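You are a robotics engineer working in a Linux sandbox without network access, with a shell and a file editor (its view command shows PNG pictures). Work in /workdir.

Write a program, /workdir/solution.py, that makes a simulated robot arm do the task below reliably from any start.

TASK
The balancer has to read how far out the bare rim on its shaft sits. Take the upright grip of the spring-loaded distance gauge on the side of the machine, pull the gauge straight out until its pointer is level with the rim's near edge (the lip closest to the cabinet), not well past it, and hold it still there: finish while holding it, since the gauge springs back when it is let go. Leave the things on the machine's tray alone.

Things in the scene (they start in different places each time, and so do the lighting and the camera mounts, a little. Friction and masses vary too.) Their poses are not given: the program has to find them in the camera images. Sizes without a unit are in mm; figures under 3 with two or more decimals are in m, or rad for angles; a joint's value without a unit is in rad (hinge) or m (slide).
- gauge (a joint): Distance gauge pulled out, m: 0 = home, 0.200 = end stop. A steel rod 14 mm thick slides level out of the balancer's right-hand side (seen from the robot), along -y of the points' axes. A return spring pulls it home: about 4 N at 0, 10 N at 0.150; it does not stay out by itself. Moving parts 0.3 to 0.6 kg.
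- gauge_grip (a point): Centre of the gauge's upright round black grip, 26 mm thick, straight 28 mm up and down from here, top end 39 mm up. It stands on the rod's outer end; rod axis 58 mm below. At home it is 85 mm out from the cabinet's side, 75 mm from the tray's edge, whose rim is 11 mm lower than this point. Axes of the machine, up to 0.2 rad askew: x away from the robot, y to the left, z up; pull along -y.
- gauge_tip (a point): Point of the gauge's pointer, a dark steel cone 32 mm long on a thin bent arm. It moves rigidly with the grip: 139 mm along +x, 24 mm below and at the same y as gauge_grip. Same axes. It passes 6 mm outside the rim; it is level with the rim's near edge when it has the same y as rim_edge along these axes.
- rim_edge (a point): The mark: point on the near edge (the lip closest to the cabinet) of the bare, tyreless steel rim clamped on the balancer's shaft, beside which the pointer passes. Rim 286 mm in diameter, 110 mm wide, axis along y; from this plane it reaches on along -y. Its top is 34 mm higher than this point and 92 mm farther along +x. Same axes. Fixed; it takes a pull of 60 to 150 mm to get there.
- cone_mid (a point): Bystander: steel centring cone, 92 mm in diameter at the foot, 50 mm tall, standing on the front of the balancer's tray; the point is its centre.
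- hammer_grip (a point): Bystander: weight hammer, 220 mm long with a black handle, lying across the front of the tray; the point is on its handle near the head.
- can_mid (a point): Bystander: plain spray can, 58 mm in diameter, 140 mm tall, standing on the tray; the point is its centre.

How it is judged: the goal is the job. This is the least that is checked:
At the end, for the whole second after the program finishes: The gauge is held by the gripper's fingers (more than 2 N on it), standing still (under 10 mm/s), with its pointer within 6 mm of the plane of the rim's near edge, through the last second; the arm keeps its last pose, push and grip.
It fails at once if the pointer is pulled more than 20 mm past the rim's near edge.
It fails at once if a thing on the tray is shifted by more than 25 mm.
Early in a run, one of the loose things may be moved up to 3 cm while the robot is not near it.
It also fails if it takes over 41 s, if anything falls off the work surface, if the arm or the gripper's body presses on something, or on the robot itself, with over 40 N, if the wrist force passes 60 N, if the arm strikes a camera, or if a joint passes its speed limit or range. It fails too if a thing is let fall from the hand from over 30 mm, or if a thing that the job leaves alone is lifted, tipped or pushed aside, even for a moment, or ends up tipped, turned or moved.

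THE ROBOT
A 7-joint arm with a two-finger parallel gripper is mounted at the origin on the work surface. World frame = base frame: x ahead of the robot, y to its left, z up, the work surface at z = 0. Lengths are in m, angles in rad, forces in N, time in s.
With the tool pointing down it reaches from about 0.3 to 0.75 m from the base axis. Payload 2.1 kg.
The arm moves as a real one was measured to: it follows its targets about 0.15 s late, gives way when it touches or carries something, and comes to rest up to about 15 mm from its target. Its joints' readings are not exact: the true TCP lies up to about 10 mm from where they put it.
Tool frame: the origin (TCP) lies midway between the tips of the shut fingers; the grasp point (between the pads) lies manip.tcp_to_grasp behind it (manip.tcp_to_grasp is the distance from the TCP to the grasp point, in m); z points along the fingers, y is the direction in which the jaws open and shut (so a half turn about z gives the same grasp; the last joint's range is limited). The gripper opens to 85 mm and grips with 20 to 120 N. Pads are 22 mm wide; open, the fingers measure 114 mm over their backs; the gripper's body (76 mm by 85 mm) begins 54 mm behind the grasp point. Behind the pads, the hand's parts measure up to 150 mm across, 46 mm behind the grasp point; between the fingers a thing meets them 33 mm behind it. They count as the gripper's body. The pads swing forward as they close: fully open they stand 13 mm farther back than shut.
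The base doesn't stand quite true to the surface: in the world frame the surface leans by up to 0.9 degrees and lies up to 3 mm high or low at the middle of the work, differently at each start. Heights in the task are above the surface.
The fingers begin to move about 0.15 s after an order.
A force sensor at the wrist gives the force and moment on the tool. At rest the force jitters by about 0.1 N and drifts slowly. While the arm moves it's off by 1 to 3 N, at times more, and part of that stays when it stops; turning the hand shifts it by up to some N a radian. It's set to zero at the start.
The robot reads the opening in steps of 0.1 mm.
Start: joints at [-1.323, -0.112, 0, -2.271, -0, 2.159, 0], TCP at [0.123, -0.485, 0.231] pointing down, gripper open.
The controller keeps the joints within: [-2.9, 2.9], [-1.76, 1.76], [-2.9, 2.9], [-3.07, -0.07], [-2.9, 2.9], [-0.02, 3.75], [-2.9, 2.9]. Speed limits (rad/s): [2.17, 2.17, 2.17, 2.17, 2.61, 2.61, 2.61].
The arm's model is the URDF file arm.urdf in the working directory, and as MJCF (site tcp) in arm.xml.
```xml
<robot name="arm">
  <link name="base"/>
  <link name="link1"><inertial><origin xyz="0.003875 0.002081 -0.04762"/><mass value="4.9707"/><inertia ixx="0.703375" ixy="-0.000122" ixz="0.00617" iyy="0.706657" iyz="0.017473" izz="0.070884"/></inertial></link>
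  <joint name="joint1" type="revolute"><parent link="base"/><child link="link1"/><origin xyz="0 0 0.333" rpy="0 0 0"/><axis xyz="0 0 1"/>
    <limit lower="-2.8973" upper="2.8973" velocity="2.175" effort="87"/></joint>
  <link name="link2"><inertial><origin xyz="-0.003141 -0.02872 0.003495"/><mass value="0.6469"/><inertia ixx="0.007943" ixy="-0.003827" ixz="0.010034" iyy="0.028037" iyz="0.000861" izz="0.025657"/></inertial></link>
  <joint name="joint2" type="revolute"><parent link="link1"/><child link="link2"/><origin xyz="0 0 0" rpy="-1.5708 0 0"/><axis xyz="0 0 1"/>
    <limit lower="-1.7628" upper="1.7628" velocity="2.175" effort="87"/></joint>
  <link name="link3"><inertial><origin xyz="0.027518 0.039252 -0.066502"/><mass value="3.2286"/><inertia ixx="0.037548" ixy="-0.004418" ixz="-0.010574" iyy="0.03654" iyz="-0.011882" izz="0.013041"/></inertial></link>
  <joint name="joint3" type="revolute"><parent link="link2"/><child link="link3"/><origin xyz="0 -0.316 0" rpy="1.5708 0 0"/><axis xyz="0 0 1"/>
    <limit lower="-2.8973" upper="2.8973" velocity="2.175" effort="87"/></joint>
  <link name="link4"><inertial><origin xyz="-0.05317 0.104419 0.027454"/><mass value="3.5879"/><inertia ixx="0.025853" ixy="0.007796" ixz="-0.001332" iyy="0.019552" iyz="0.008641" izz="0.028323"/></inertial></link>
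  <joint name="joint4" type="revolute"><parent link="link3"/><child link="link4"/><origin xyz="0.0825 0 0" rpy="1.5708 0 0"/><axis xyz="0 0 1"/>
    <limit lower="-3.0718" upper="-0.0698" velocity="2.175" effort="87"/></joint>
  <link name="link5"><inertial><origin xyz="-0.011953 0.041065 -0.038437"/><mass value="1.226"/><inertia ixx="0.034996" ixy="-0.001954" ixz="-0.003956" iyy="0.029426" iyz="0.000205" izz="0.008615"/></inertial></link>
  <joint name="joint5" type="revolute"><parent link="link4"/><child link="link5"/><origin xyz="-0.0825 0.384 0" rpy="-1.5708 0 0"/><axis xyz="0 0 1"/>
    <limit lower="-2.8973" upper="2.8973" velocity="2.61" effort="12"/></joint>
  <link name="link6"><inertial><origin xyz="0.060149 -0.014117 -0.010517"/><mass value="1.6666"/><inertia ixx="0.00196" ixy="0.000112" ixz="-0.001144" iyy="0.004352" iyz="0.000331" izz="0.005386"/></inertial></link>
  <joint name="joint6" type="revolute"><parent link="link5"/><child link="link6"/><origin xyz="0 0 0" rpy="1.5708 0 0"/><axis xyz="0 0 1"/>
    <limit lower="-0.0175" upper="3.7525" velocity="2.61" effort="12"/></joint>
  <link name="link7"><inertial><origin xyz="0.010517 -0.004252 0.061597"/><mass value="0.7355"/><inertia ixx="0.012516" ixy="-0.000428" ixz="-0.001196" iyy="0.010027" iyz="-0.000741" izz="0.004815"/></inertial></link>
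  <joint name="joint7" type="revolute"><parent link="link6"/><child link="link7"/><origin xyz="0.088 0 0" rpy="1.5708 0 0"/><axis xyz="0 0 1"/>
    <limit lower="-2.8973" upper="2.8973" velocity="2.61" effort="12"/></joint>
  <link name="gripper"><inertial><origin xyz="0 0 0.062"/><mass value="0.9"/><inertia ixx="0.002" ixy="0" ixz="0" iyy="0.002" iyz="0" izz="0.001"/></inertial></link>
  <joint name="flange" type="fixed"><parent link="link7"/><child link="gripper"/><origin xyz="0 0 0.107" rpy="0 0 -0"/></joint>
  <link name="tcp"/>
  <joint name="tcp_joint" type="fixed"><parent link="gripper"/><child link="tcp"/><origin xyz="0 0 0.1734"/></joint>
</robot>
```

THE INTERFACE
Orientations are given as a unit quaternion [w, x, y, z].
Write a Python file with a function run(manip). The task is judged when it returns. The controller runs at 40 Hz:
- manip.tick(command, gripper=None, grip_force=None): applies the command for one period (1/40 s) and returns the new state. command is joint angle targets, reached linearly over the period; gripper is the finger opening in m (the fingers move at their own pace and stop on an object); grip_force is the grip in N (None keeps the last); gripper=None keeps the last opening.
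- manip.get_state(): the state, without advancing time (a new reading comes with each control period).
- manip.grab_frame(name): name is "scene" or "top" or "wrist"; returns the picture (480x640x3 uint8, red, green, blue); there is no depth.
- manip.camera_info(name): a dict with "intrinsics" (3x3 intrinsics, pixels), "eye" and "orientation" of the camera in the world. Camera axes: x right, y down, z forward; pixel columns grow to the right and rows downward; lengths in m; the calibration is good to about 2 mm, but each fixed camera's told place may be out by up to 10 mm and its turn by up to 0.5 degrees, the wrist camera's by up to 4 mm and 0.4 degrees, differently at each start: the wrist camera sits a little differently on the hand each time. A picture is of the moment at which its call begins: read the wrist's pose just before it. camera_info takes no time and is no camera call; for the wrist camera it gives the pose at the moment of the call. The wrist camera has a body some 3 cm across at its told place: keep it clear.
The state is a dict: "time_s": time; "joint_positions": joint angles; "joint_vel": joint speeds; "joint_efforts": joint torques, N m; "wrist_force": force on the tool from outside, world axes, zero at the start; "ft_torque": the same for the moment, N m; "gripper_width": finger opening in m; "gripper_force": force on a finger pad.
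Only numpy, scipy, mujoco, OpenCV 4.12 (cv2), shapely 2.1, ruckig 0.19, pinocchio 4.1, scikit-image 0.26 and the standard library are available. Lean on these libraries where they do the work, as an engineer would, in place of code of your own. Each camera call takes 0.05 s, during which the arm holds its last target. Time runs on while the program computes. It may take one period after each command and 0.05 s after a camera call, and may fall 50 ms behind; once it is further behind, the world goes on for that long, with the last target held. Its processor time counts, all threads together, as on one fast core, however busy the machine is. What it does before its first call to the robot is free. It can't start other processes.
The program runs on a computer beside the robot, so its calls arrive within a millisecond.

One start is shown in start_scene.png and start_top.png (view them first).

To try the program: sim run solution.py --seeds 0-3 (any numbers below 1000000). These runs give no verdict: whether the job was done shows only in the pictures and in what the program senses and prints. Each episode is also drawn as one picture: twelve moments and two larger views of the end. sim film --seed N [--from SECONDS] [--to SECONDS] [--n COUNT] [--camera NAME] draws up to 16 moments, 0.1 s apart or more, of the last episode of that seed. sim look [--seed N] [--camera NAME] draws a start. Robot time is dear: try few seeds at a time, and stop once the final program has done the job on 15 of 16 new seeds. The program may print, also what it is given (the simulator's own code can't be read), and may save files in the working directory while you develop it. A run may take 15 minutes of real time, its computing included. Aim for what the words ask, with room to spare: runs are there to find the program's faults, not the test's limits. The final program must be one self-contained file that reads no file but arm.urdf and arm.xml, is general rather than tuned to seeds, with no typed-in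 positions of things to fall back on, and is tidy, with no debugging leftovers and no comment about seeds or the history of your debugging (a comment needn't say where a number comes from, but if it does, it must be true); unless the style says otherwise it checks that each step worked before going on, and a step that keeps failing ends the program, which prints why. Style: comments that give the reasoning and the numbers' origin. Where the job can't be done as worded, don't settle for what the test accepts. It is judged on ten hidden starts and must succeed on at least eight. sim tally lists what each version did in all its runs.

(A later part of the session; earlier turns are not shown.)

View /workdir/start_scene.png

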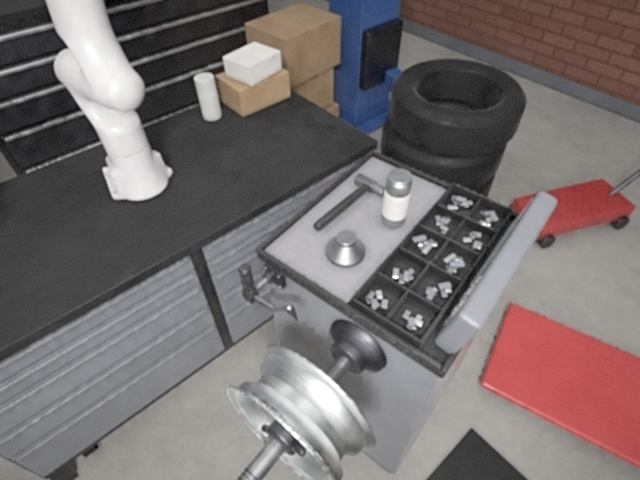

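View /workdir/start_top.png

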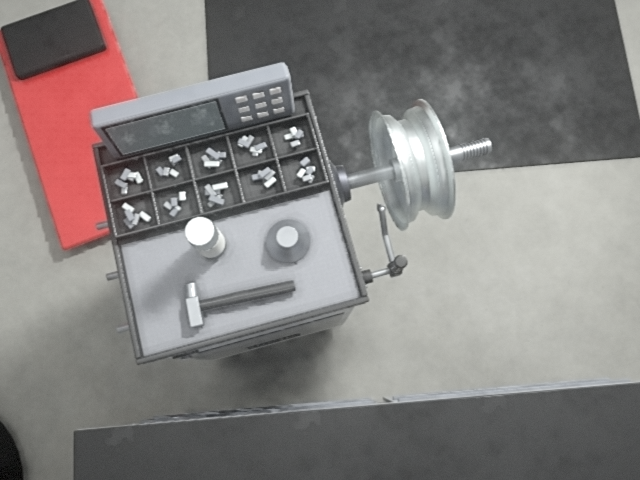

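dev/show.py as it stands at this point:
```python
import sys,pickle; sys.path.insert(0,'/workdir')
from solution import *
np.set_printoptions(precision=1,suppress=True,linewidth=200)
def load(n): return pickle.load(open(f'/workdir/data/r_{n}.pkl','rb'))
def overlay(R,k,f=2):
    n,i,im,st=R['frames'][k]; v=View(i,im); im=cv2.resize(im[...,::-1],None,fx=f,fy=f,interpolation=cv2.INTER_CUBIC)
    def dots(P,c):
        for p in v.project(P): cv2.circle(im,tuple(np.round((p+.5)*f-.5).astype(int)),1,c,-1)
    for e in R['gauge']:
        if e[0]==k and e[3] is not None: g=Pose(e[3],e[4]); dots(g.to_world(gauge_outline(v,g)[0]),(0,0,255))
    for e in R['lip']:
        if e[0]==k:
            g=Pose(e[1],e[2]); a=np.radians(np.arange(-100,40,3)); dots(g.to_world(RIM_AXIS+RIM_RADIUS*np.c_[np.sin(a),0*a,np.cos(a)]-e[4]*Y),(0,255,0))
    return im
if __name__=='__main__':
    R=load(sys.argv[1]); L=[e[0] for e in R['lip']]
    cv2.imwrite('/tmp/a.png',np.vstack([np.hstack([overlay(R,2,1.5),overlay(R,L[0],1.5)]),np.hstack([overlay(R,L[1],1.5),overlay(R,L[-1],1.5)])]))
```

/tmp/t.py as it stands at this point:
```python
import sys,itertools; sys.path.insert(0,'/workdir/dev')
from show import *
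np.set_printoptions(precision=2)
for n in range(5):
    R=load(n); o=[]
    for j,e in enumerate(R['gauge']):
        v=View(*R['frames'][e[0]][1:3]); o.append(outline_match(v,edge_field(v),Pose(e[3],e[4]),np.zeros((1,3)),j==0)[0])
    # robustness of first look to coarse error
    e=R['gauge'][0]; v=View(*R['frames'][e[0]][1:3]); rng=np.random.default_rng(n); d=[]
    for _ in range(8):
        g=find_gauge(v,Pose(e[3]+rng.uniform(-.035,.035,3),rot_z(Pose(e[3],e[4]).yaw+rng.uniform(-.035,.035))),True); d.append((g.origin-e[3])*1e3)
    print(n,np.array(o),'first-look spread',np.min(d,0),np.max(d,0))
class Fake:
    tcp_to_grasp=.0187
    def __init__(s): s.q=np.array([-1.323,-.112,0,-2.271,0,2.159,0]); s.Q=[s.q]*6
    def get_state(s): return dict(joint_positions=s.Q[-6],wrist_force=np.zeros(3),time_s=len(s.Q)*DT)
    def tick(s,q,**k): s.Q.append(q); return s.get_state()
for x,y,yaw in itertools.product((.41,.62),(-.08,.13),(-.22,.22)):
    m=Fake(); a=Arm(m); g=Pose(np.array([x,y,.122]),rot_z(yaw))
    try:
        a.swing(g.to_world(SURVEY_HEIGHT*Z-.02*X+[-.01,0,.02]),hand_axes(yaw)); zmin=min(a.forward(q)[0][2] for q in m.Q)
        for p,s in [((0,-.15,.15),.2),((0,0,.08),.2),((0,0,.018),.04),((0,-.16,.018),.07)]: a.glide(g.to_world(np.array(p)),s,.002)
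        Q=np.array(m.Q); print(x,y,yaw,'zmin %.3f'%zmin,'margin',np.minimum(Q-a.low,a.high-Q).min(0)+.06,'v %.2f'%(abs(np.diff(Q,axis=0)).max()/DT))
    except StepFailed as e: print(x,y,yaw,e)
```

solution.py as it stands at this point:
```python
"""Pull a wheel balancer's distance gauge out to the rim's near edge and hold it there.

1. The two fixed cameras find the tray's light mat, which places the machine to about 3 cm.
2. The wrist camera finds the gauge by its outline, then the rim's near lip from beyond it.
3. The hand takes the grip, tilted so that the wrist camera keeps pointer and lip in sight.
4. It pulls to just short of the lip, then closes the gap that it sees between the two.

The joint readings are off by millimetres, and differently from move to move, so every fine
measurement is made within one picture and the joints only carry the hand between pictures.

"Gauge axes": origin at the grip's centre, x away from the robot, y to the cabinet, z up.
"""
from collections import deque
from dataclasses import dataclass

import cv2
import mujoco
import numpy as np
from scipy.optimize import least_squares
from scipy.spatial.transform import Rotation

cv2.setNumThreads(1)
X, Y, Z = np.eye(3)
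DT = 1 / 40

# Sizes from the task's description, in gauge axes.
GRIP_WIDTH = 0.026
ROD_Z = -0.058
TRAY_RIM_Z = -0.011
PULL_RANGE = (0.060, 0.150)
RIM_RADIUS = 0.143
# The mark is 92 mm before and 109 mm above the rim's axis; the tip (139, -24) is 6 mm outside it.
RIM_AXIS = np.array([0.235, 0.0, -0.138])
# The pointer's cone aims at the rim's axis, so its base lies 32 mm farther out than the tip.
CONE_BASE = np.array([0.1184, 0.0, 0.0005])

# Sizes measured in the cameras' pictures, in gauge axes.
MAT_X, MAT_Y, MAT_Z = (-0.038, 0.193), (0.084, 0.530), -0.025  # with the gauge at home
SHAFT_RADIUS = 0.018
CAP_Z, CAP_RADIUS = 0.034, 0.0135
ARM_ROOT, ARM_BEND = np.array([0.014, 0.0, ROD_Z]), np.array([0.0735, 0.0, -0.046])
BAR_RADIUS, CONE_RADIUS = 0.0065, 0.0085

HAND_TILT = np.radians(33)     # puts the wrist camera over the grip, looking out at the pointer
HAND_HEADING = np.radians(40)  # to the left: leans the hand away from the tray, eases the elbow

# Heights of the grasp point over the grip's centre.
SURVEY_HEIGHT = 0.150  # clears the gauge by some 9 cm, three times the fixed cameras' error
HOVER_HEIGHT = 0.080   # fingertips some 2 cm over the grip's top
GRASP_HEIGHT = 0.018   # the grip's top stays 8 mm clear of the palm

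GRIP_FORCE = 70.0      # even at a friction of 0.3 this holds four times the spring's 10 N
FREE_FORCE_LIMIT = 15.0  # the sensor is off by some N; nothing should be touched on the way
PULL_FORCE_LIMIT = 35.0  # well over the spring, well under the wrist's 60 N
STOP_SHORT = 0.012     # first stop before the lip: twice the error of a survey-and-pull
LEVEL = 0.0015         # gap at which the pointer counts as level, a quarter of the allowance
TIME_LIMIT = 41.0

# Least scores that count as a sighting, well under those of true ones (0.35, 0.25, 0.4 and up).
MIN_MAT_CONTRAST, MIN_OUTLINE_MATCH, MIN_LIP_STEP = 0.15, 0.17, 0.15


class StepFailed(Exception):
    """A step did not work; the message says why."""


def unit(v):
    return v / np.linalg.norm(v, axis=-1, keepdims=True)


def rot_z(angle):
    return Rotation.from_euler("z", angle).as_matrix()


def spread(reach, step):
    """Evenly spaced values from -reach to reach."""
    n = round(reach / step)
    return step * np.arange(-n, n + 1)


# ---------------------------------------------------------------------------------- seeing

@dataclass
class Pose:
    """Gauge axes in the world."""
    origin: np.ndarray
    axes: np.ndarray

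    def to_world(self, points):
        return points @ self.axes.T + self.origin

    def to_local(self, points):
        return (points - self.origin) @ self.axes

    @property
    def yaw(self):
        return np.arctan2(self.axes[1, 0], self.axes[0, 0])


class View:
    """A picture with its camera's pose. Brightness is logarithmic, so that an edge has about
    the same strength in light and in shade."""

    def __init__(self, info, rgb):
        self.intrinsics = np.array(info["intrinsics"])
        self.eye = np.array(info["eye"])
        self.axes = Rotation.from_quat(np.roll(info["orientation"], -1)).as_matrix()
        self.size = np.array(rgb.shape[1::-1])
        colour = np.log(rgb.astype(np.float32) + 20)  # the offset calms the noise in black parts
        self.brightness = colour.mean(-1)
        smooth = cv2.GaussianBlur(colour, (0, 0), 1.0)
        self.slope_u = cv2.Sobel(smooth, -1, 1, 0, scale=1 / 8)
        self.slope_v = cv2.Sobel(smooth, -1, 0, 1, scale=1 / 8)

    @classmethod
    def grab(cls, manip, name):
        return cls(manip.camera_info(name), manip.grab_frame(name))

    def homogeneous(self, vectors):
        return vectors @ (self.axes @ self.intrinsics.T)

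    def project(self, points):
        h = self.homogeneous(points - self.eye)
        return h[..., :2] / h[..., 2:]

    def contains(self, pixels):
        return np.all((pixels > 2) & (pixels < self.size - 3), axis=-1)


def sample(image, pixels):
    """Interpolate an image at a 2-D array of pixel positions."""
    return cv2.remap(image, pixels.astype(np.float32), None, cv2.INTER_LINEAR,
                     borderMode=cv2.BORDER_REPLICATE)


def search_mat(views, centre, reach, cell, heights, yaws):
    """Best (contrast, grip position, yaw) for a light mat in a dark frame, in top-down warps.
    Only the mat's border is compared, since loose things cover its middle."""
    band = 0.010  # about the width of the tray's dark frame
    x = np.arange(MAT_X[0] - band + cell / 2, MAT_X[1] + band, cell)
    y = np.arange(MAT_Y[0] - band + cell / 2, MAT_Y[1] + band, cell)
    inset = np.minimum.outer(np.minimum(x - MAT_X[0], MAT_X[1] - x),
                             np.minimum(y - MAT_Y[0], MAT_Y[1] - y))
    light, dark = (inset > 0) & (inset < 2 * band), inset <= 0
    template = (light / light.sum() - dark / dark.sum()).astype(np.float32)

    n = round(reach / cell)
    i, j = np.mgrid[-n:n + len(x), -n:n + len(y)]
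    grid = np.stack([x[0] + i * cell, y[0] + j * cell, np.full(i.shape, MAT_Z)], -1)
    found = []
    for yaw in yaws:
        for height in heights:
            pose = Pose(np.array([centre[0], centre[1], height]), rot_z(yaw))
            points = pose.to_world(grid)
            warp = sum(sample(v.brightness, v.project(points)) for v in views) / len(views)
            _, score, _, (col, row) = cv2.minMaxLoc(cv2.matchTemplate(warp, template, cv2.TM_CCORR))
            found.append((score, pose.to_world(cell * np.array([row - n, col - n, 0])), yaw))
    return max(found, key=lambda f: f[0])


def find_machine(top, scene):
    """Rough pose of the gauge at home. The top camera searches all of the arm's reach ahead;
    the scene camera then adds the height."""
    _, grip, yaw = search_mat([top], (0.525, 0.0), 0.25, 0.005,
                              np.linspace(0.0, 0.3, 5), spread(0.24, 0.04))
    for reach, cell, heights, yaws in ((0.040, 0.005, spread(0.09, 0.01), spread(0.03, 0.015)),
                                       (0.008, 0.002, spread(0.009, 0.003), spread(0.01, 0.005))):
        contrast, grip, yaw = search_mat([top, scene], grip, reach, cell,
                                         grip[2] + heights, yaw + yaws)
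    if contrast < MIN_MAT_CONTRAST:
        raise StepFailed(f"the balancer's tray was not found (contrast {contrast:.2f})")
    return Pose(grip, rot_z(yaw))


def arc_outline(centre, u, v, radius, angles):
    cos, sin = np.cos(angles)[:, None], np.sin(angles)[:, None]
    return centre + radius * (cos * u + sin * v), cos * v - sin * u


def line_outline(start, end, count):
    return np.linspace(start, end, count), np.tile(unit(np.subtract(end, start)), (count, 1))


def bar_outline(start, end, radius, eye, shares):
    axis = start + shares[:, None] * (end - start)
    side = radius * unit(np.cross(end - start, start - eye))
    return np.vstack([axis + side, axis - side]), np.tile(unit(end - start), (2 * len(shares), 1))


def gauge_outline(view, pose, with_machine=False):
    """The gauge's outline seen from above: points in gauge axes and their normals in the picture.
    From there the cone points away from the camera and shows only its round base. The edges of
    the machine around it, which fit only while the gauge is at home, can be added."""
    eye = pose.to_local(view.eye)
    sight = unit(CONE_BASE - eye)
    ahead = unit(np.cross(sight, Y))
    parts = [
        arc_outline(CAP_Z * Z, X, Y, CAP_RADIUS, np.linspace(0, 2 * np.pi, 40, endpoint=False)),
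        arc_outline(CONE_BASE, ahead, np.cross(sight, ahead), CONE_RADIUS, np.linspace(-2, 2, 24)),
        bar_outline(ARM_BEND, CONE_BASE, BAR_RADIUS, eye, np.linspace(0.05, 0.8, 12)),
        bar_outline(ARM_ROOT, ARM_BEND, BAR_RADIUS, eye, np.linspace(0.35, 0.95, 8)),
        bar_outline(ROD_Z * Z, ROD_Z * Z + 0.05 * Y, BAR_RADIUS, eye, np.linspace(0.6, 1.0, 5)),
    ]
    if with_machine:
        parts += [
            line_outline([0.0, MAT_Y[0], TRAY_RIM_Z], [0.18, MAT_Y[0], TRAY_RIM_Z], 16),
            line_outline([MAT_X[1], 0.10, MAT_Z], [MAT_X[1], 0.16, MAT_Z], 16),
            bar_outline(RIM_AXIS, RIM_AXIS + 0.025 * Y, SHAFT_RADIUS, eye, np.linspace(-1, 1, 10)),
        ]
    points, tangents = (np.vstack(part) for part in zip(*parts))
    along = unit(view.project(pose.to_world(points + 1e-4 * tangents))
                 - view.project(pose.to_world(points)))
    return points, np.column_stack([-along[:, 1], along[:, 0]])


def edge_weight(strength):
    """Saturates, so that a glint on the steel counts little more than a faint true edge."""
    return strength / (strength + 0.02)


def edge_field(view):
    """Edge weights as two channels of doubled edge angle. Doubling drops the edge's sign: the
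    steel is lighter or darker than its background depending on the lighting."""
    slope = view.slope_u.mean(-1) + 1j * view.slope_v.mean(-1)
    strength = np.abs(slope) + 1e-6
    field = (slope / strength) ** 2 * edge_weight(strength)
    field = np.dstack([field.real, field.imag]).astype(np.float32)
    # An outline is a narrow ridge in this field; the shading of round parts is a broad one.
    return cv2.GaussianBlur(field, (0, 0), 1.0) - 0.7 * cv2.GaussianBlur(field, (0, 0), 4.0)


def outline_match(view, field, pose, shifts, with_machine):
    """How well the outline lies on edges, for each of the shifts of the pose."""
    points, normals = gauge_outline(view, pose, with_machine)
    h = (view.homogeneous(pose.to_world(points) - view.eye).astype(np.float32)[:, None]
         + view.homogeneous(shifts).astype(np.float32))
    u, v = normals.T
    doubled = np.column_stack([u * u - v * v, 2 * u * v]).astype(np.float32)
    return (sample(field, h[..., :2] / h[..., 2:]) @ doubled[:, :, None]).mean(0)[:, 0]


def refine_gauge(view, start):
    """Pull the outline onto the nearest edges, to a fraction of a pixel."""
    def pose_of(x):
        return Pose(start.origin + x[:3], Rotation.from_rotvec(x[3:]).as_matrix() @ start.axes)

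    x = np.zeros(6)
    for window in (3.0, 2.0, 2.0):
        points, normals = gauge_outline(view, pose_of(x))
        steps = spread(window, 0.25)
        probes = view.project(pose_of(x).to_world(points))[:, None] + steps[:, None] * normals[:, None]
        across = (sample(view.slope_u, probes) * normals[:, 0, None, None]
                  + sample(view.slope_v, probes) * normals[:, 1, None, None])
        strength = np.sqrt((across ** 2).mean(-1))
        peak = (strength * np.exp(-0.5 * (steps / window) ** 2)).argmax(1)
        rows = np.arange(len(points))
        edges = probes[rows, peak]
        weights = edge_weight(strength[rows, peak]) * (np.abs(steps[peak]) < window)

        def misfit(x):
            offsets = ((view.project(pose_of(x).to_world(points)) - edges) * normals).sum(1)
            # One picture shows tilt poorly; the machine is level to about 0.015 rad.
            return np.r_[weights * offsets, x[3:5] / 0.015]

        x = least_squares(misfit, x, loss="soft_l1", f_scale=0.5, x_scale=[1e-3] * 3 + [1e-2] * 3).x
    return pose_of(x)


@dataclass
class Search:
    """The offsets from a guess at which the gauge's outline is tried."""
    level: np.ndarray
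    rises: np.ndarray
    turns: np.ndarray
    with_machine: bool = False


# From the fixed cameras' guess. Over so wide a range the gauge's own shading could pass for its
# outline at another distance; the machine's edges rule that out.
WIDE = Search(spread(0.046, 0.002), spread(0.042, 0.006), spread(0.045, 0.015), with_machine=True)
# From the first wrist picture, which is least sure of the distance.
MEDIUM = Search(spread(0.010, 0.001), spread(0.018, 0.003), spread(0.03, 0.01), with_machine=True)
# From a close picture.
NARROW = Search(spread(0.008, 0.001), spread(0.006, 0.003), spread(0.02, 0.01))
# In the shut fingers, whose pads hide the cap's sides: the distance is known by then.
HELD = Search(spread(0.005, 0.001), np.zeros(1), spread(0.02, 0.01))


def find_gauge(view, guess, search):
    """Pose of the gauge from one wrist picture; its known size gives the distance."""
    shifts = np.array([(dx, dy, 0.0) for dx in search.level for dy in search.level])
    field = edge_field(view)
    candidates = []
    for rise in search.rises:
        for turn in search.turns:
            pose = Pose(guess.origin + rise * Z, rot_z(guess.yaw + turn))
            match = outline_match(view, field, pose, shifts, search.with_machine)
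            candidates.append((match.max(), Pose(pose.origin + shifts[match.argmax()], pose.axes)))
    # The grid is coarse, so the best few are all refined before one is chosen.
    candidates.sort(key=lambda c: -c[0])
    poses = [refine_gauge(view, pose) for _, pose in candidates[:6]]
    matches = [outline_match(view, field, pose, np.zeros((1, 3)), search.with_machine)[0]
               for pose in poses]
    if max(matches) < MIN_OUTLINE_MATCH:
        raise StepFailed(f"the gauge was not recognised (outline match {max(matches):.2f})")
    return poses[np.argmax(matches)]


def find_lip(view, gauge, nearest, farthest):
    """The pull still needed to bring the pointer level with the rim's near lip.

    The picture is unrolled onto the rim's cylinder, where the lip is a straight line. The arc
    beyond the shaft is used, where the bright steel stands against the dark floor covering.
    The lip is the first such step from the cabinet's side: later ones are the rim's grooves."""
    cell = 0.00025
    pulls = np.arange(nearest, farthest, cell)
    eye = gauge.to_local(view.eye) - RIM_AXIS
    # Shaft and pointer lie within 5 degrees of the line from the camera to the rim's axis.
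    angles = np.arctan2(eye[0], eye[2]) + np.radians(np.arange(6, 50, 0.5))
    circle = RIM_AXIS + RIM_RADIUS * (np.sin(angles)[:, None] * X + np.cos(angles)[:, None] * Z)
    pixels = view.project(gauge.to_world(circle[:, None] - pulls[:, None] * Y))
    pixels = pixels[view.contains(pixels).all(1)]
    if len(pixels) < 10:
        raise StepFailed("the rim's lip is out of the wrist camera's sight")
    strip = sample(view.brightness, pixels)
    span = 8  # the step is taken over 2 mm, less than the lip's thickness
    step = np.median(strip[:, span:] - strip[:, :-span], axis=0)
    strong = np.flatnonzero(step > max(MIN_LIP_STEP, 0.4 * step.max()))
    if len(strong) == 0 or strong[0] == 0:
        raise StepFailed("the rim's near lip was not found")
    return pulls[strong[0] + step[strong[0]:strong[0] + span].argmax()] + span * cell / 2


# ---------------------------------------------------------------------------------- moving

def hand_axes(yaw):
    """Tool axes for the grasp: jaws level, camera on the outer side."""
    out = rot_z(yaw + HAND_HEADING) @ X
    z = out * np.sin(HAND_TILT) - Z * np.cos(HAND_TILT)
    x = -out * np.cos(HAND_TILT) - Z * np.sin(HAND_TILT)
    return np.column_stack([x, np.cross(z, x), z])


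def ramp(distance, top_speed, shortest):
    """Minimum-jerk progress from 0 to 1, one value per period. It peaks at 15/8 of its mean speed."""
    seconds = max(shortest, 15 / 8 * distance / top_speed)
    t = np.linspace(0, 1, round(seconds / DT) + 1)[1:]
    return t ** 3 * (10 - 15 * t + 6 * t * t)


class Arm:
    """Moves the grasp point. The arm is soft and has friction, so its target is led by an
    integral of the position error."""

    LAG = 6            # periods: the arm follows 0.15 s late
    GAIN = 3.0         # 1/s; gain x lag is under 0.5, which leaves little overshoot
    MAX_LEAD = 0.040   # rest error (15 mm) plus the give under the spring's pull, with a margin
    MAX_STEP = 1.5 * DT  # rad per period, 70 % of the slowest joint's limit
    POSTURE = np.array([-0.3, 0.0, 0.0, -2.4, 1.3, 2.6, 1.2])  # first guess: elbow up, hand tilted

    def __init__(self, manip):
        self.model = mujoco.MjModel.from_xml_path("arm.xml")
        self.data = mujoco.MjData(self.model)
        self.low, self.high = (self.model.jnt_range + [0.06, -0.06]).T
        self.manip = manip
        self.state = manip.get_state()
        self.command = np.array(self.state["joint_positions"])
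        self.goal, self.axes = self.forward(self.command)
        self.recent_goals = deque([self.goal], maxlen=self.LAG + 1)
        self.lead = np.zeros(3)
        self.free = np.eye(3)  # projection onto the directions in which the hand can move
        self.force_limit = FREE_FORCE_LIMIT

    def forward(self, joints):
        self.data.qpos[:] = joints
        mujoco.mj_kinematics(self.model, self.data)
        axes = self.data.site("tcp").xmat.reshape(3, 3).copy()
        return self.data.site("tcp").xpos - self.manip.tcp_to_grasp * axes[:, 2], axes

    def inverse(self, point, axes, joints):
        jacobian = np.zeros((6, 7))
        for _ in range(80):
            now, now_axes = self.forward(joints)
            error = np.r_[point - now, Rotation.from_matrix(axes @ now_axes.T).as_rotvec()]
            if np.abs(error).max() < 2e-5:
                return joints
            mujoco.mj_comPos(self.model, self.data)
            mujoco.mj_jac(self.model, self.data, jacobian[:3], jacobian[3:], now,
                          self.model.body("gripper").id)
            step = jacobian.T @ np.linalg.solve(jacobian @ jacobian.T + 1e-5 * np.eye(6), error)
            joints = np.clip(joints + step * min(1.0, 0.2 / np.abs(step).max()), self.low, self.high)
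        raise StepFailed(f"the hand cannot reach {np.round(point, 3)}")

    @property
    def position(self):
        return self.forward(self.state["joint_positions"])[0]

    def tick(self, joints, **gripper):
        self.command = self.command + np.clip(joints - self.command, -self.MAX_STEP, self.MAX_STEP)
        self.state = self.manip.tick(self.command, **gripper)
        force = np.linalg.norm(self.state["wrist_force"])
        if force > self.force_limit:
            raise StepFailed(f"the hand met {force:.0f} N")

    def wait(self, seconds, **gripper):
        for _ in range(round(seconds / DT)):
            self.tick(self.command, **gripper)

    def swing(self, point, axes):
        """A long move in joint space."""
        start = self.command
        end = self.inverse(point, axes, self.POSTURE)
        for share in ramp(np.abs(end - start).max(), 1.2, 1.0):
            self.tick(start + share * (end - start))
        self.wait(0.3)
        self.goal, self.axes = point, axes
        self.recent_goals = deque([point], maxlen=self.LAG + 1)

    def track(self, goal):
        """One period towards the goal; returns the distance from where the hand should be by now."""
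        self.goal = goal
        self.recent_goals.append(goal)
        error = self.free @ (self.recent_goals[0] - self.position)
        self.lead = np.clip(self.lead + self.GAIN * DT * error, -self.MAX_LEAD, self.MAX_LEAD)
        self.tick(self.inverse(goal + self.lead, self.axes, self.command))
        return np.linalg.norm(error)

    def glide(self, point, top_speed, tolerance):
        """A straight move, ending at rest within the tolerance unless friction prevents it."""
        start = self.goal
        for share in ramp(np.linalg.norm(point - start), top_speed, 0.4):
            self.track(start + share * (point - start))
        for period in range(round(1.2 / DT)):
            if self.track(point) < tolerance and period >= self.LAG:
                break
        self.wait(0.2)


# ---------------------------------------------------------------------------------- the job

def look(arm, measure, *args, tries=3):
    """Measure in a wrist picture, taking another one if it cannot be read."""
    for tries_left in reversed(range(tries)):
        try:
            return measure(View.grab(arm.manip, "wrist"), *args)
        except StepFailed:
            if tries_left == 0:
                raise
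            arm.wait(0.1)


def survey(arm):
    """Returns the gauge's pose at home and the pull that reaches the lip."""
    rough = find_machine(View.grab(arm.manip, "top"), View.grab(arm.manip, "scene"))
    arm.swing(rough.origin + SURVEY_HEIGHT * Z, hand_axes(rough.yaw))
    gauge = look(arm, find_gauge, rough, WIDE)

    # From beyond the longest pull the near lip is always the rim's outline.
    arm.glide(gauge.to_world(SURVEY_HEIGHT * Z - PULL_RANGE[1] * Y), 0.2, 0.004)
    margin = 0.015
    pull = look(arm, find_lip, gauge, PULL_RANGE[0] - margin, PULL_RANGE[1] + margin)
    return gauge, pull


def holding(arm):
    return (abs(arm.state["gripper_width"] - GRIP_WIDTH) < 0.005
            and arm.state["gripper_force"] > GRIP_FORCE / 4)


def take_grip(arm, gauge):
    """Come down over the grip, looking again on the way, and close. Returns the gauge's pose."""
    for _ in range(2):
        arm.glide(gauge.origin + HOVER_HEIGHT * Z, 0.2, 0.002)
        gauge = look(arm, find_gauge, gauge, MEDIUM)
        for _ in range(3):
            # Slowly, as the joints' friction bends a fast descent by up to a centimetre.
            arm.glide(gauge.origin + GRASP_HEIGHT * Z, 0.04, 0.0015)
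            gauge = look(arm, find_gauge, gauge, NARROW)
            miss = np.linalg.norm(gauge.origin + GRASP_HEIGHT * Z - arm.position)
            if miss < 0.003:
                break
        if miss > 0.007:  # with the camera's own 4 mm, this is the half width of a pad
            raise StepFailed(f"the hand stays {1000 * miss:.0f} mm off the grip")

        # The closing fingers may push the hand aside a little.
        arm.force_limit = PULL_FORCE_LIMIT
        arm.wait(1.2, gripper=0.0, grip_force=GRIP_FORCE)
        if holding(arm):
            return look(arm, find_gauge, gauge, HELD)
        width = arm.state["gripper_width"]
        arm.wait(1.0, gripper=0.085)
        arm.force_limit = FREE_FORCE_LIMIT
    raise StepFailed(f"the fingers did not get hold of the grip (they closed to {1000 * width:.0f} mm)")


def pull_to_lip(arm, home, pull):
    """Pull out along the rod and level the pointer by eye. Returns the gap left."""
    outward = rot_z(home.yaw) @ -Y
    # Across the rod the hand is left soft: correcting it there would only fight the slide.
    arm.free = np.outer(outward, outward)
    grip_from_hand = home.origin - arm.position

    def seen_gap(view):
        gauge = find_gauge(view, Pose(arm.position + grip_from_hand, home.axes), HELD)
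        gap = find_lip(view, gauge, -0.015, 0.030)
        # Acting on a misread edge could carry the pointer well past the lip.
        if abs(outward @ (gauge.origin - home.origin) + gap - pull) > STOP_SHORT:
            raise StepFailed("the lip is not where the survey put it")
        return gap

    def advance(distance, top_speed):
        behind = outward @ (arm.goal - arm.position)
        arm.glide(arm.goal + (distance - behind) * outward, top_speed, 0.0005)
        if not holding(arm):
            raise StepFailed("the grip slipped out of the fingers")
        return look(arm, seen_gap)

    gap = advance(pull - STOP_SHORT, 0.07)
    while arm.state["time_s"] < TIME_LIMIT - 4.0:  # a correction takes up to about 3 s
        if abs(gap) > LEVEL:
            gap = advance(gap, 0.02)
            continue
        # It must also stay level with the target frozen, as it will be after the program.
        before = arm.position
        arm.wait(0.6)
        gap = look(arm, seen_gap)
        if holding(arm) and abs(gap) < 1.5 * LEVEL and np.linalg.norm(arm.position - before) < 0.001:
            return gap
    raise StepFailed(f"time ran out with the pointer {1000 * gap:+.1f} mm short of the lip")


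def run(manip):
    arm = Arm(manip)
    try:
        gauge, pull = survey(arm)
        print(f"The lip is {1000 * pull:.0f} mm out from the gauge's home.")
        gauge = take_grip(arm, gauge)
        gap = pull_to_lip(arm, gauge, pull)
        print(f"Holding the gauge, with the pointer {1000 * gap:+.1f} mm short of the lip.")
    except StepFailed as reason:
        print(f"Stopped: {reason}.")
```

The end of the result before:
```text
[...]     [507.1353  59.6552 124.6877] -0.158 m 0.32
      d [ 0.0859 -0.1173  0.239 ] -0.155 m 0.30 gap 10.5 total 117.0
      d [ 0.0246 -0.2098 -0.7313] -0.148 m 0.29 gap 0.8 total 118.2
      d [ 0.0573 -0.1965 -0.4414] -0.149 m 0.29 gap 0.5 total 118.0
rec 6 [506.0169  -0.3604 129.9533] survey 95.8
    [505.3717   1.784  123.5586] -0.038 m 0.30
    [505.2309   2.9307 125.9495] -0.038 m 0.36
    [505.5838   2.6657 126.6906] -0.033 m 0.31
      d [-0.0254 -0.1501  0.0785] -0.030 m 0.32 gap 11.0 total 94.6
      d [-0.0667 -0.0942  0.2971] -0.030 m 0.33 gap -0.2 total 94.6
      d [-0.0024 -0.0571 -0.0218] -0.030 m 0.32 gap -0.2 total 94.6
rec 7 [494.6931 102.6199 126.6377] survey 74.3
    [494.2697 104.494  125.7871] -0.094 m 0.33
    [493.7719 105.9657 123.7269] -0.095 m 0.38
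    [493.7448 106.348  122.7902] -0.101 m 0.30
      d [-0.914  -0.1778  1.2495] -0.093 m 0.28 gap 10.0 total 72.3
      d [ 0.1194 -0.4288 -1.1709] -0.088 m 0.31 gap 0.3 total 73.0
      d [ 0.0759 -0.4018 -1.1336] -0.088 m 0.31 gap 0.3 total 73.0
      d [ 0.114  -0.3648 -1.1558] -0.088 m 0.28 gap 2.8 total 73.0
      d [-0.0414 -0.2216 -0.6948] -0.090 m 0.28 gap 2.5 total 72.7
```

```bash
cd /workdir; python - <<'E'
s=open('solution.py').read()
def rep(a,b):
    global s
    assert s.count(a)==1,a
    s=s.replace(a,b)
rep("TIME_LIMIT - 4.0:  # a correction takes up to about 3 s","TIME_LIMIT - 5.0:  # a correction takes up to about 4 s")
rep("# first stop before the lip: twice the error of a survey-and-pull","# first stop before the lip: about three times the survey's error")
rep("# fingertips some 2 cm over the grip's top","# keeps the fingertips at least 2 cm over the grip's top")
rep("(0.35, 0.25, 0.4 and up)","(about 0.5, 0.3 and 0.8)")
rep('''f"Holding the gauge, with the pointer {1000 * gap:+.1f} mm short of the lip."''','''f"Holding the gauge; the gap from pointer to lip is {1000 * gap:+.1f} mm."''')
rep('''f"time ran out with the pointer {1000 * gap:+.1f} mm short of the lip"''','''f"time ran out with a gap of {1000 * gap:+.1f} mm from pointer to lip"''')
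open('solution.py','w').write(s)
E
cat > /tmp/t.py <<'E'
import sys; sys.path.insert(0,'/workdir/dev')
from show import *
for n in range(8):
    R=load(n); V=[View(*f[1:3]) for f in R['frames'][:2]]; r=find_machine(*V); print('%.2f'%search_mat(V,r.origin,.004,.002,[r.origin[2]],[r.yaw])[0],end=' ')
E
python /tmp/t.py; echo; cat solution.py; sim run solution.py --seeds 100-103
```

```text
0.54 0.41 0.60 0.54 0.60 0.48 0.50 0.50 
"""Pull a wheel balancer's distance gauge out to the rim's near edge and hold it there.

1. The two fixed cameras find the tray's light mat, which places the machine to about 3 cm.
2. The wrist camera finds the gauge by its outline, then the rim's near lip from beyond it.
3. The hand takes the grip, tilted so that the wrist camera keeps pointer and lip in sight.
4. It pulls to just short of the lip, then closes the gap that it sees between the two.

The joint readings are off by millimetres, and differently from move to move, so every fine
measurement is made within one picture and the joints only carry the hand between pictures.

"Gauge axes": origin at the grip's centre, x away from the robot, y to the cabinet, z up.
"""
from collections import deque
from dataclasses import dataclass

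import cv2
import mujoco
import numpy as np
from scipy.optimize import least_squares
from scipy.spatial.transform import Rotation

cv2.setNumThreads(1)
X, Y, Z = np.eye(3)
DT = 1 / 40

# Sizes from the task's description, in gauge axes.
GRIP_WIDTH = 0.026
ROD_Z = -0.058
TRAY_RIM_Z = -0.011
PULL_RANGE = (0.060, 0.150)
RIM_RADIUS = 0.143
# The mark is 92 mm before and 109 mm above the rim's axis; the tip (139, -24) is 6 mm outside it.
RIM_AXIS = np.array([0.235, 0.0, -0.138])
# The pointer's cone aims at the rim's axis, so its base lies 32 mm farther out than the tip.
CONE_BASE = np.array([0.1184, 0.0, 0.0005])

# Sizes measured in the cameras' pictures, in gauge axes.
MAT_X, MAT_Y, MAT_Z = (-0.038, 0.193), (0.084, 0.530), -0.025  # with the gauge at home
SHAFT_RADIUS = 0.018
CAP_Z, CAP_RADIUS = 0.034, 0.0135
ARM_ROOT, ARM_BEND = np.array([0.014, 0.0, ROD_Z]), np.array([0.0735, 0.0, -0.046])
BAR_RADIUS, CONE_RADIUS = 0.0065, 0.0085

HAND_TILT = np.radians(33)     # puts the wrist camera over the grip, looking out at the pointer
HAND_HEADING = np.radians(40)  # to the left: leans the hand away from the tray, eases the elbow

# Heights of the grasp point over the grip's centre.
SURVEY_HEIGHT = 0.150  # clears the gauge by some 9 cm, three times the fixed cameras' error
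HOVER_HEIGHT = 0.080   # keeps the fingertips at least 2 cm over the grip's top
GRASP_HEIGHT = 0.018   # the grip's top stays 8 mm clear of the palm

GRIP_FORCE = 70.0      # even at a friction of 0.3 this holds four times the spring's 10 N
FREE_FORCE_LIMIT = 15.0  # the sensor is off by some N; nothing should be touched on the way
PULL_FORCE_LIMIT = 35.0  # well over the spring, well under the wrist's 60 N
STOP_SHORT = 0.012     # first stop before the lip: about three times the survey's error
LEVEL = 0.0015         # gap at which the pointer counts as level, a quarter of the allowance
TIME_LIMIT = 41.0

# Least scores that count as a sighting, well under those of true ones (about 0.5, 0.3 and 0.8).
MIN_MAT_CONTRAST, MIN_OUTLINE_MATCH, MIN_LIP_STEP = 0.15, 0.17, 0.15


class StepFailed(Exception):
    """A step did not work; the message says why."""


def unit(v):
    return v / np.linalg.norm(v, axis=-1, keepdims=True)


def rot_z(angle):
    return Rotation.from_euler("z", angle).as_matrix()


def spread(reach, step):
    """Evenly spaced values from -reach to reach."""
    n = round(reach / step)
    return step * np.arange(-n, n + 1)


# ---------------------------------------------------------------------------------- seeing

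@dataclass
class Pose:
    """Gauge axes in the world."""
    origin: np.ndarray
    axes: np.ndarray

    def to_world(self, points):
        return points @ self.axes.T + self.origin

    def to_local(self, points):
        return (points - self.origin) @ self.axes

    @property
    def yaw(self):
        return np.arctan2(self.axes[1, 0], self.axes[0, 0])


class View:
    """A picture with its camera's pose. Brightness is logarithmic, so that an edge has about
    the same strength in light and in shade."""

    def __init__(self, info, rgb):
        self.intrinsics = np.array(info["intrinsics"])
        self.eye = np.array(info["eye"])
        self.axes = Rotation.from_quat(np.roll(info["orientation"], -1)).as_matrix()
        self.size = np.array(rgb.shape[1::-1])
        colour = np.log(rgb.astype(np.float32) + 20)  # the offset calms the noise in black parts
        self.brightness = colour.mean(-1)
        smooth = cv2.GaussianBlur(colour, (0, 0), 1.0)
        self.slope_u = cv2.Sobel(smooth, -1, 1, 0, scale=1 / 8)
        self.slope_v = cv2.Sobel(smooth, -1, 0, 1, scale=1 / 8)

    @classmethod
    def grab(cls, manip, name):
        return cls(manip.camera_info(name), manip.grab_frame(name))

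    def homogeneous(self, vectors):
        return vectors @ (self.axes @ self.intrinsics.T)

    def project(self, points):
        h = self.homogeneous(points - self.eye)
        return h[..., :2] / h[..., 2:]

    def contains(self, pixels):
        return np.all((pixels > 2) & (pixels < self.size - 3), axis=-1)


def sample(image, pixels):
    """Interpolate an image at a 2-D array of pixel positions."""
    return cv2.remap(image, pixels.astype(np.float32), None, cv2.INTER_LINEAR,
                     borderMode=cv2.BORDER_REPLICATE)


def search_mat(views, centre, reach, cell, heights, yaws):
    """Best (contrast, grip position, yaw) for a light mat in a dark frame, in top-down warps.
    Only the mat's border is compared, since loose things cover its middle."""
    band = 0.010  # about the width of the tray's dark frame
    x = np.arange(MAT_X[0] - band + cell / 2, MAT_X[1] + band, cell)
    y = np.arange(MAT_Y[0] - band + cell / 2, MAT_Y[1] + band, cell)
    inset = np.minimum.outer(np.minimum(x - MAT_X[0], MAT_X[1] - x),
                             np.minimum(y - MAT_Y[0], MAT_Y[1] - y))
    light, dark = (inset > 0) & (inset < 2 * band), inset <= 0
    template = (light / light.sum() - dark / dark.sum()).astype(np.float32)

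    n = round(reach / cell)
    i, j = np.mgrid[-n:n + len(x), -n:n + len(y)]
    grid = np.stack([x[0] + i * cell, y[0] + j * cell, np.full(i.shape, MAT_Z)], -1)
    found = []
    for yaw in yaws:
        for height in heights:
            pose = Pose(np.array([centre[0], centre[1], height]), rot_z(yaw))
            points = pose.to_world(grid)
            warp = sum(sample(v.brightness, v.project(points)) for v in views) / len(views)
            _, score, _, (col, row) = cv2.minMaxLoc(cv2.matchTemplate(warp, template, cv2.TM_CCORR))
            found.append((score, pose.to_world(cell * np.array([row - n, col - n, 0])), yaw))
    return max(found, key=lambda f: f[0])


def find_machine(top, scene):
    """Rough pose of the gauge at home. The top camera searches all of the arm's reach ahead;
    the scene camera then adds the height."""
    _, grip, yaw = search_mat([top], (0.525, 0.0), 0.25, 0.005,
                              np.linspace(0.0, 0.3, 5), spread(0.24, 0.04))
    for reach, cell, heights, yaws in ((0.040, 0.005, spread(0.09, 0.01), spread(0.03, 0.015)),
                                       (0.008, 0.002, spread(0.009, 0.003), spread(0.01, 0.005))):
        contrast, grip, yaw = search_mat([top, scene], grip, reach, cell,
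                                         grip[2] + heights, yaw + yaws)
    if contrast < MIN_MAT_CONTRAST:
        raise StepFailed(f"the balancer's tray was not found (contrast {contrast:.2f})")
    return Pose(grip, rot_z(yaw))


def arc_outline(centre, u, v, radius, angles):
    cos, sin = np.cos(angles)[:, None], np.sin(angles)[:, None]
    return centre + radius * (cos * u + sin * v), cos * v - sin * u


def line_outline(start, end, count):
    return np.linspace(start, end, count), np.tile(unit(np.subtract(end, start)), (count, 1))


def bar_outline(start, end, radius, eye, shares):
    axis = start + shares[:, None] * (end - start)
    side = radius * unit(np.cross(end - start, start - eye))
    return np.vstack([axis + side, axis - side]), np.tile(unit(end - start), (2 * len(shares), 1))


def gauge_outline(view, pose, with_machine=False):
    """The gauge's outline seen from above: points in gauge axes and their normals in the picture.
    From there the cone points away from the camera and shows only its round base. The edges of
    the machine around it, which fit only while the gauge is at home, can be added."""
    eye = pose.to_local(view.eye)
    sight = unit(CONE_BASE - eye)
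    ahead = unit(np.cross(sight, Y))
    parts = [
        arc_outline(CAP_Z * Z, X, Y, CAP_RADIUS, np.linspace(0, 2 * np.pi, 40, endpoint=False)),
        arc_outline(CONE_BASE, ahead, np.cross(sight, ahead), CONE_RADIUS, np.linspace(-2, 2, 24)),
        bar_outline(ARM_BEND, CONE_BASE, BAR_RADIUS, eye, np.linspace(0.05, 0.8, 12)),
        bar_outline(ARM_ROOT, ARM_BEND, BAR_RADIUS, eye, np.linspace(0.35, 0.95, 8)),
        bar_outline(ROD_Z * Z, ROD_Z * Z + 0.05 * Y, BAR_RADIUS, eye, np.linspace(0.6, 1.0, 5)),
    ]
    if with_machine:
        parts += [
            line_outline([0.0, MAT_Y[0], TRAY_RIM_Z], [0.18, MAT_Y[0], TRAY_RIM_Z], 16),
            line_outline([MAT_X[1], 0.10, MAT_Z], [MAT_X[1], 0.16, MAT_Z], 16),
            bar_outline(RIM_AXIS, RIM_AXIS + 0.025 * Y, SHAFT_RADIUS, eye, np.linspace(-1, 1, 10)),
        ]
    points, tangents = (np.vstack(part) for part in zip(*parts))
    along = unit(view.project(pose.to_world(points + 1e-4 * tangents))
                 - view.project(pose.to_world(points)))
    return points, np.column_stack([-along[:, 1], along[:, 0]])


def edge_weight(strength):
    """Saturates, so that a glint on the steel counts little more than a faint true edge."""
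    return strength / (strength + 0.02)


def edge_field(view):
    """Edge weights as two channels of doubled edge angle. Doubling drops the edge's sign: the
    steel is lighter or darker than its background depending on the lighting."""
    slope = view.slope_u.mean(-1) + 1j * view.slope_v.mean(-1)
    strength = np.abs(slope) + 1e-6
    field = (slope / strength) ** 2 * edge_weight(strength)
    field = np.dstack([field.real, field.imag]).astype(np.float32)
    # An outline is a narrow ridge in this field; the shading of round parts is a broad one.
    return cv2.GaussianBlur(field, (0, 0), 1.0) - 0.7 * cv2.GaussianBlur(field, (0, 0), 4.0)


def outline_match(view, field, pose, shifts, with_machine):
    """How well the outline lies on edges, for each of the shifts of the pose."""
    points, normals = gauge_outline(view, pose, with_machine)
    h = (view.homogeneous(pose.to_world(points) - view.eye).astype(np.float32)[:, None]
         + view.homogeneous(shifts).astype(np.float32))
    u, v = normals.T
    doubled = np.column_stack([u * u - v * v, 2 * u * v]).astype(np.float32)
    return (sample(field, h[..., :2] / h[..., 2:]) @ doubled[:, :, None]).mean(0)[:, 0]


def refine_gauge(view, start):
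    """Pull the outline onto the nearest edges, to a fraction of a pixel."""
    def pose_of(x):
        return Pose(start.origin + x[:3], Rotation.from_rotvec(x[3:]).as_matrix() @ start.axes)

    x = np.zeros(6)
    for window in (3.0, 2.0, 2.0):
        points, normals = gauge_outline(view, pose_of(x))
        steps = spread(window, 0.25)
        probes = view.project(pose_of(x).to_world(points))[:, None] + steps[:, None] * normals[:, None]
        across = (sample(view.slope_u, probes) * normals[:, 0, None, None]
                  + sample(view.slope_v, probes) * normals[:, 1, None, None])
        strength = np.sqrt((across ** 2).mean(-1))
        peak = (strength * np.exp(-0.5 * (steps / window) ** 2)).argmax(1)
        rows = np.arange(len(points))
        edges = probes[rows, peak]
        weights = edge_weight(strength[rows, peak]) * (np.abs(steps[peak]) < window)

        def misfit(x):
            offsets = ((view.project(pose_of(x).to_world(points)) - edges) * normals).sum(1)
            # One picture shows tilt poorly; the machine is level to about 0.015 rad.
            return np.r_[weights * offsets, x[3:5] / 0.015]

        x = least_squares(misfit, x, loss="soft_l1", f_scale=0.5, x_scale=[1e-3] * 3 + [1e-2] * 3).x
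    return pose_of(x)


@dataclass
class Search:
    """The offsets from a guess at which the gauge's outline is tried."""
    level: np.ndarray
    rises: np.ndarray
    turns: np.ndarray
    with_machine: bool = False


# From the fixed cameras' guess. Over so wide a range the gauge's own shading could pass for its
# outline at another distance; the machine's edges rule that out.
WIDE = Search(spread(0.046, 0.002), spread(0.042, 0.006), spread(0.045, 0.015), with_machine=True)
# From the first wrist picture, which is least sure of the distance.
MEDIUM = Search(spread(0.010, 0.001), spread(0.018, 0.003), spread(0.03, 0.01), with_machine=True)
# From a close picture.
NARROW = Search(spread(0.008, 0.001), spread(0.006, 0.003), spread(0.02, 0.01))
# In the shut fingers, whose pads hide the cap's sides: the distance is known by then.
HELD = Search(spread(0.005, 0.001), np.zeros(1), spread(0.02, 0.01))


def find_gauge(view, guess, search):
    """Pose of the gauge from one wrist picture; its known size gives the distance."""
    shifts = np.array([(dx, dy, 0.0) for dx in search.level for dy in search.level])
    field = edge_field(view)
    candidates = []
    for rise in search.rises:
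        for turn in search.turns:
            pose = Pose(guess.origin + rise * Z, rot_z(guess.yaw + turn))
            match = outline_match(view, field, pose, shifts, search.with_machine)
            candidates.append((match.max(), Pose(pose.origin + shifts[match.argmax()], pose.axes)))
    # The grid is coarse, so the best few are all refined before one is chosen.
    candidates.sort(key=lambda c: -c[0])
    poses = [refine_gauge(view, pose) for _, pose in candidates[:6]]
    matches = [outline_match(view, field, pose, np.zeros((1, 3)), search.with_machine)[0]
               for pose in poses]
    if max(matches) < MIN_OUTLINE_MATCH:
        raise StepFailed(f"the gauge was not recognised (outline match {max(matches):.2f})")
    return poses[np.argmax(matches)]


def find_lip(view, gauge, nearest, farthest):
    """The pull still needed to bring the pointer level with the rim's near lip.

    The picture is unrolled onto the rim's cylinder, where the lip is a straight line. The arc
    beyond the shaft is used, where the bright steel stands against the dark floor covering.
    The lip is the first such step from the cabinet's side: later ones are the rim's grooves."""
    cell = 0.00025
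    pulls = np.arange(nearest, farthest, cell)
    eye = gauge.to_local(view.eye) - RIM_AXIS
    # Shaft and pointer lie within 5 degrees of the line from the camera to the rim's axis.
    angles = np.arctan2(eye[0], eye[2]) + np.radians(np.arange(6, 50, 0.5))
    circle = RIM_AXIS + RIM_RADIUS * (np.sin(angles)[:, None] * X + np.cos(angles)[:, None] * Z)
    pixels = view.project(gauge.to_world(circle[:, None] - pulls[:, None] * Y))
    pixels = pixels[view.contains(pixels).all(1)]
    if len(pixels) < 10:
        raise StepFailed("the rim's lip is out of the wrist camera's sight")
    strip = sample(view.brightness, pixels)
    span = 8  # the step is taken over 2 mm, less than the lip's thickness
    step = np.median(strip[:, span:] - strip[:, :-span], axis=0)
    strong = np.flatnonzero(step > max(MIN_LIP_STEP, 0.4 * step.max()))
    if len(strong) == 0 or strong[0] == 0:
        raise StepFailed("the rim's near lip was not found")
    return pulls[strong[0] + step[strong[0]:strong[0] + span].argmax()] + span * cell / 2


# ---------------------------------------------------------------------------------- moving

def hand_axes(yaw):
    """Tool axes for the grasp: jaws level, camera on the outer side."""
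    out = rot_z(yaw + HAND_HEADING) @ X
    z = out * np.sin(HAND_TILT) - Z * np.cos(HAND_TILT)
    x = -out * np.cos(HAND_TILT) - Z * np.sin(HAND_TILT)
    return np.column_stack([x, np.cross(z, x), z])


def ramp(distance, top_speed, shortest):
    """Minimum-jerk progress from 0 to 1, one value per period. It peaks at 15/8 of its mean speed."""
    seconds = max(shortest, 15 / 8 * distance / top_speed)
    t = np.linspace(0, 1, round(seconds / DT) + 1)[1:]
    return t ** 3 * (10 - 15 * t + 6 * t * t)


class Arm:
    """Moves the grasp point. The arm is soft and has friction, so its target is led by an
    integral of the position error."""

    LAG = 6            # periods: the arm follows 0.15 s late
    GAIN = 3.0         # 1/s; gain x lag is under 0.5, which leaves little overshoot
    MAX_LEAD = 0.040   # rest error (15 mm) plus the give under the spring's pull, with a margin
    MAX_STEP = 1.5 * DT  # rad per period, 70 % of the slowest joint's limit
    POSTURE = np.array([-0.3, 0.0, 0.0, -2.4, 1.3, 2.6, 1.2])  # first guess: elbow up, hand tilted

    def __init__(self, manip):
        self.model = mujoco.MjModel.from_xml_path("arm.xml")
        self.data = mujoco.MjData(self.model)
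        self.low, self.high = (self.model.jnt_range + [0.06, -0.06]).T
        self.manip = manip
        self.state = manip.get_state()
        self.command = np.array(self.state["joint_positions"])
        self.goal, self.axes = self.forward(self.command)
        self.recent_goals = deque([self.goal], maxlen=self.LAG + 1)
        self.lead = np.zeros(3)
        self.free = np.eye(3)  # projection onto the directions in which the hand can move
        self.force_limit = FREE_FORCE_LIMIT

    def forward(self, joints):
        self.data.qpos[:] = joints
        mujoco.mj_kinematics(self.model, self.data)
        axes = self.data.site("tcp").xmat.reshape(3, 3).copy()
        return self.data.site("tcp").xpos - self.manip.tcp_to_grasp * axes[:, 2], axes

    def inverse(self, point, axes, joints):
        jacobian = np.zeros((6, 7))
        for _ in range(80):
            now, now_axes = self.forward(joints)
            error = np.r_[point - now, Rotation.from_matrix(axes @ now_axes.T).as_rotvec()]
            if np.abs(error).max() < 2e-5:
                return joints
            mujoco.mj_comPos(self.model, self.data)
            mujoco.mj_jac(self.model, self.data, jacobian[:3], jacobian[3:], now,
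                          self.model.body("gripper").id)
            step = jacobian.T @ np.linalg.solve(jacobian @ jacobian.T + 1e-5 * np.eye(6), error)
            joints = np.clip(joints + step * min(1.0, 0.2 / np.abs(step).max()), self.low, self.high)
        raise StepFailed(f"the hand cannot reach {np.round(point, 3)}")

    @property
    def position(self):
        return self.forward(self.state["joint_positions"])[0]

    def tick(self, joints, **gripper):
        self.command = self.command + np.clip(joints - self.command, -self.MAX_STEP, self.MAX_STEP)
        self.state = self.manip.tick(self.command, **gripper)
        force = np.linalg.norm(self.state["wrist_force"])
        if force > self.force_limit:
            raise StepFailed(f"the hand met {force:.0f} N")

    def wait(self, seconds, **gripper):
        for _ in range(round(seconds / DT)):
            self.tick(self.command, **gripper)

    def swing(self, point, axes):
        """A long move in joint space."""
        start = self.command
        end = self.inverse(point, axes, self.POSTURE)
        for share in ramp(np.abs(end - start).max(), 1.2, 1.0):
            self.tick(start + share * (end - start))
        self.wait(0.3)
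        self.goal, self.axes = point, axes
        self.recent_goals = deque([point], maxlen=self.LAG + 1)

    def track(self, goal):
        """One period towards the goal; returns the distance from where the hand should be by now."""
        self.goal = goal
        self.recent_goals.append(goal)
        error = self.free @ (self.recent_goals[0] - self.position)
        self.lead = np.clip(self.lead + self.GAIN * DT * error, -self.MAX_LEAD, self.MAX_LEAD)
        self.tick(self.inverse(goal + self.lead, self.axes, self.command))
        return np.linalg.norm(error)

    def glide(self, point, top_speed, tolerance):
        """A straight move, ending at rest within the tolerance unless friction prevents it."""
        start = self.goal
        for share in ramp(np.linalg.norm(point - start), top_speed, 0.4):
            self.track(start + share * (point - start))
        for period in range(round(1.2 / DT)):
            if self.track(point) < tolerance and period >= self.LAG:
                break
        self.wait(0.2)


# ---------------------------------------------------------------------------------- the job

def look(arm, measure, *args, tries=3):
    """Measure in a wrist picture, taking another one if it cannot be read."""
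    for tries_left in reversed(range(tries)):
        try:
            return measure(View.grab(arm.manip, "wrist"), *args)
        except StepFailed:
            if tries_left == 0:
                raise
            arm.wait(0.1)


def survey(arm):
    """Returns the gauge's pose at home and the pull that reaches the lip."""
    rough = find_machine(View.grab(arm.manip, "top"), View.grab(arm.manip, "scene"))
    arm.swing(rough.origin + SURVEY_HEIGHT * Z, hand_axes(rough.yaw))
    gauge = look(arm, find_gauge, rough, WIDE)

    # From beyond the longest pull the near lip is always the rim's outline.
    arm.glide(gauge.to_world(SURVEY_HEIGHT * Z - PULL_RANGE[1] * Y), 0.2, 0.004)
    margin = 0.015
    pull = look(arm, find_lip, gauge, PULL_RANGE[0] - margin, PULL_RANGE[1] + margin)
    return gauge, pull


def holding(arm):
    return (abs(arm.state["gripper_width"] - GRIP_WIDTH) < 0.005
            and arm.state["gripper_force"] > GRIP_FORCE / 4)


def take_grip(arm, gauge):
    """Come down over the grip, looking again on the way, and close. Returns the gauge's pose."""
    for _ in range(2):
        arm.glide(gauge.origin + HOVER_HEIGHT * Z, 0.2, 0.002)
        gauge = look(arm, find_gauge, gauge, MEDIUM)
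        for _ in range(3):
            # Slowly, as the joints' friction bends a fast descent by up to a centimetre.
            arm.glide(gauge.origin + GRASP_HEIGHT * Z, 0.04, 0.0015)
            gauge = look(arm, find_gauge, gauge, NARROW)
            miss = np.linalg.norm(gauge.origin + GRASP_HEIGHT * Z - arm.position)
            if miss < 0.003:
                break
        if miss > 0.007:  # with the camera's own 4 mm, this is the half width of a pad
            raise StepFailed(f"the hand stays {1000 * miss:.0f} mm off the grip")

        # The closing fingers may push the hand aside a little.
        arm.force_limit = PULL_FORCE_LIMIT
        arm.wait(1.2, gripper=0.0, grip_force=GRIP_FORCE)
        if holding(arm):
            return look(arm, find_gauge, gauge, HELD)
        width = arm.state["gripper_width"]
        arm.wait(1.0, gripper=0.085)
        arm.force_limit = FREE_FORCE_LIMIT
    raise StepFailed(f"the fingers did not get hold of the grip (they closed to {1000 * width:.0f} mm)")


def pull_to_lip(arm, home, pull):
    """Pull out along the rod and level the pointer by eye. Returns the gap left."""
    outward = rot_z(home.yaw) @ -Y
    # Across the rod the hand is left soft: correcting it there would only fight the slide.
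    arm.free = np.outer(outward, outward)
    grip_from_hand = home.origin - arm.position

    def seen_gap(view):
        gauge = find_gauge(view, Pose(arm.position + grip_from_hand, home.axes), HELD)
        gap = find_lip(view, gauge, -0.015, 0.030)
        # Acting on a misread edge could carry the pointer well past the lip.
        if abs(outward @ (gauge.origin - home.origin) + gap - pull) > STOP_SHORT:
            raise StepFailed("the lip is not where the survey put it")
        return gap

    def advance(distance, top_speed):
        behind = outward @ (arm.goal - arm.position)
        arm.glide(arm.goal + (distance - behind) * outward, top_speed, 0.0005)
        if not holding(arm):
            raise StepFailed("the grip slipped out of the fingers")
        return look(arm, seen_gap)

    gap = advance(pull - STOP_SHORT, 0.07)
    while arm.state["time_s"] < TIME_LIMIT - 5.0:  # a correction takes up to about 4 s
        if abs(gap) > LEVEL:
            gap = advance(gap, 0.02)
            continue
        # It must also stay level with the target frozen, as it will be after the program.
        before = arm.position
        arm.wait(0.6)
        gap = look(arm, seen_gap)
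        if holding(arm) and abs(gap) < 1.5 * LEVEL and np.linalg.norm(arm.position - before) < 0.001:
            return gap
    raise StepFailed(f"time ran out with a gap of {1000 * gap:+.1f} mm from pointer to lip")


def run(manip):
    arm = Arm(manip)
    try:
        gauge, pull = survey(arm)
        print(f"The lip is {1000 * pull:.0f} mm out from the gauge's home.")
        gauge = take_grip(arm, gauge)
        gap = pull_to_lip(arm, gauge, pull)
        print(f"Holding the gauge; the gap from pointer to lip is {1000 * gap:+.1f} mm.")
    except StepFailed as reason:
        print(f"Stopped: {reason}.")
seed 100: ran (21.07 s, 1.29 s of it while the program computed)
  peaks (forces smoothed over 0.04 s; joint_speed as a share of its limit): {'wrist_N': 18.94, 'joint_speed': 0.46}
  printed:
    The lip is 100 mm out from the gauge's home.
    Holding the gauge; the gap from pointer to lip is -0.7 mm.
seed 101: ran (19.61 s, 1.11 s of it while the program computed)
  peaks (forces smoothed over 0.04 s; joint_speed as a share of its limit): {'wrist_N': 14.92, 'joint_speed': 0.45}
  printed:
    The lip is 70 mm out from the gauge's home.
    Holding the gauge; the gap from pointer to lip is -0.7 mm.
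seed 102: ran (21.6 s, 1.07 s of it while the program computed)
  peaks (forces smoothed over 0.04 s; joint_speed as a share of its limit): {'wrist_N': 18.57, 'joint_speed': 0.45}
  printed:
    The lip is 109 mm out from the gauge's home.
    Holding the gauge; the gap from pointer to lip is +0.0 mm.
seed 103: ran (21.1 s, 1.07 s of it while the program computed)
  peaks (forces smoothed over 0.04 s; joint_speed as a share of its limit): {'wrist_N': 15.06, 'joint_speed': 0.46}
  printed:
    The lip is 142 mm out from the gauge's home.
    Holding the gauge; the gap from pointer to lip is -0.2 mm.
seed 100 drawn, picture: /workdir/pics/film_17_100.png
seed 101 drawn, picture: /workdir/pics/film_17_101.png
seed 102 drawn, picture: /workdir/pics/film_17_102.png
seed 103 drawn, picture: /workdir/pics/film_17_103.png
4 run
```

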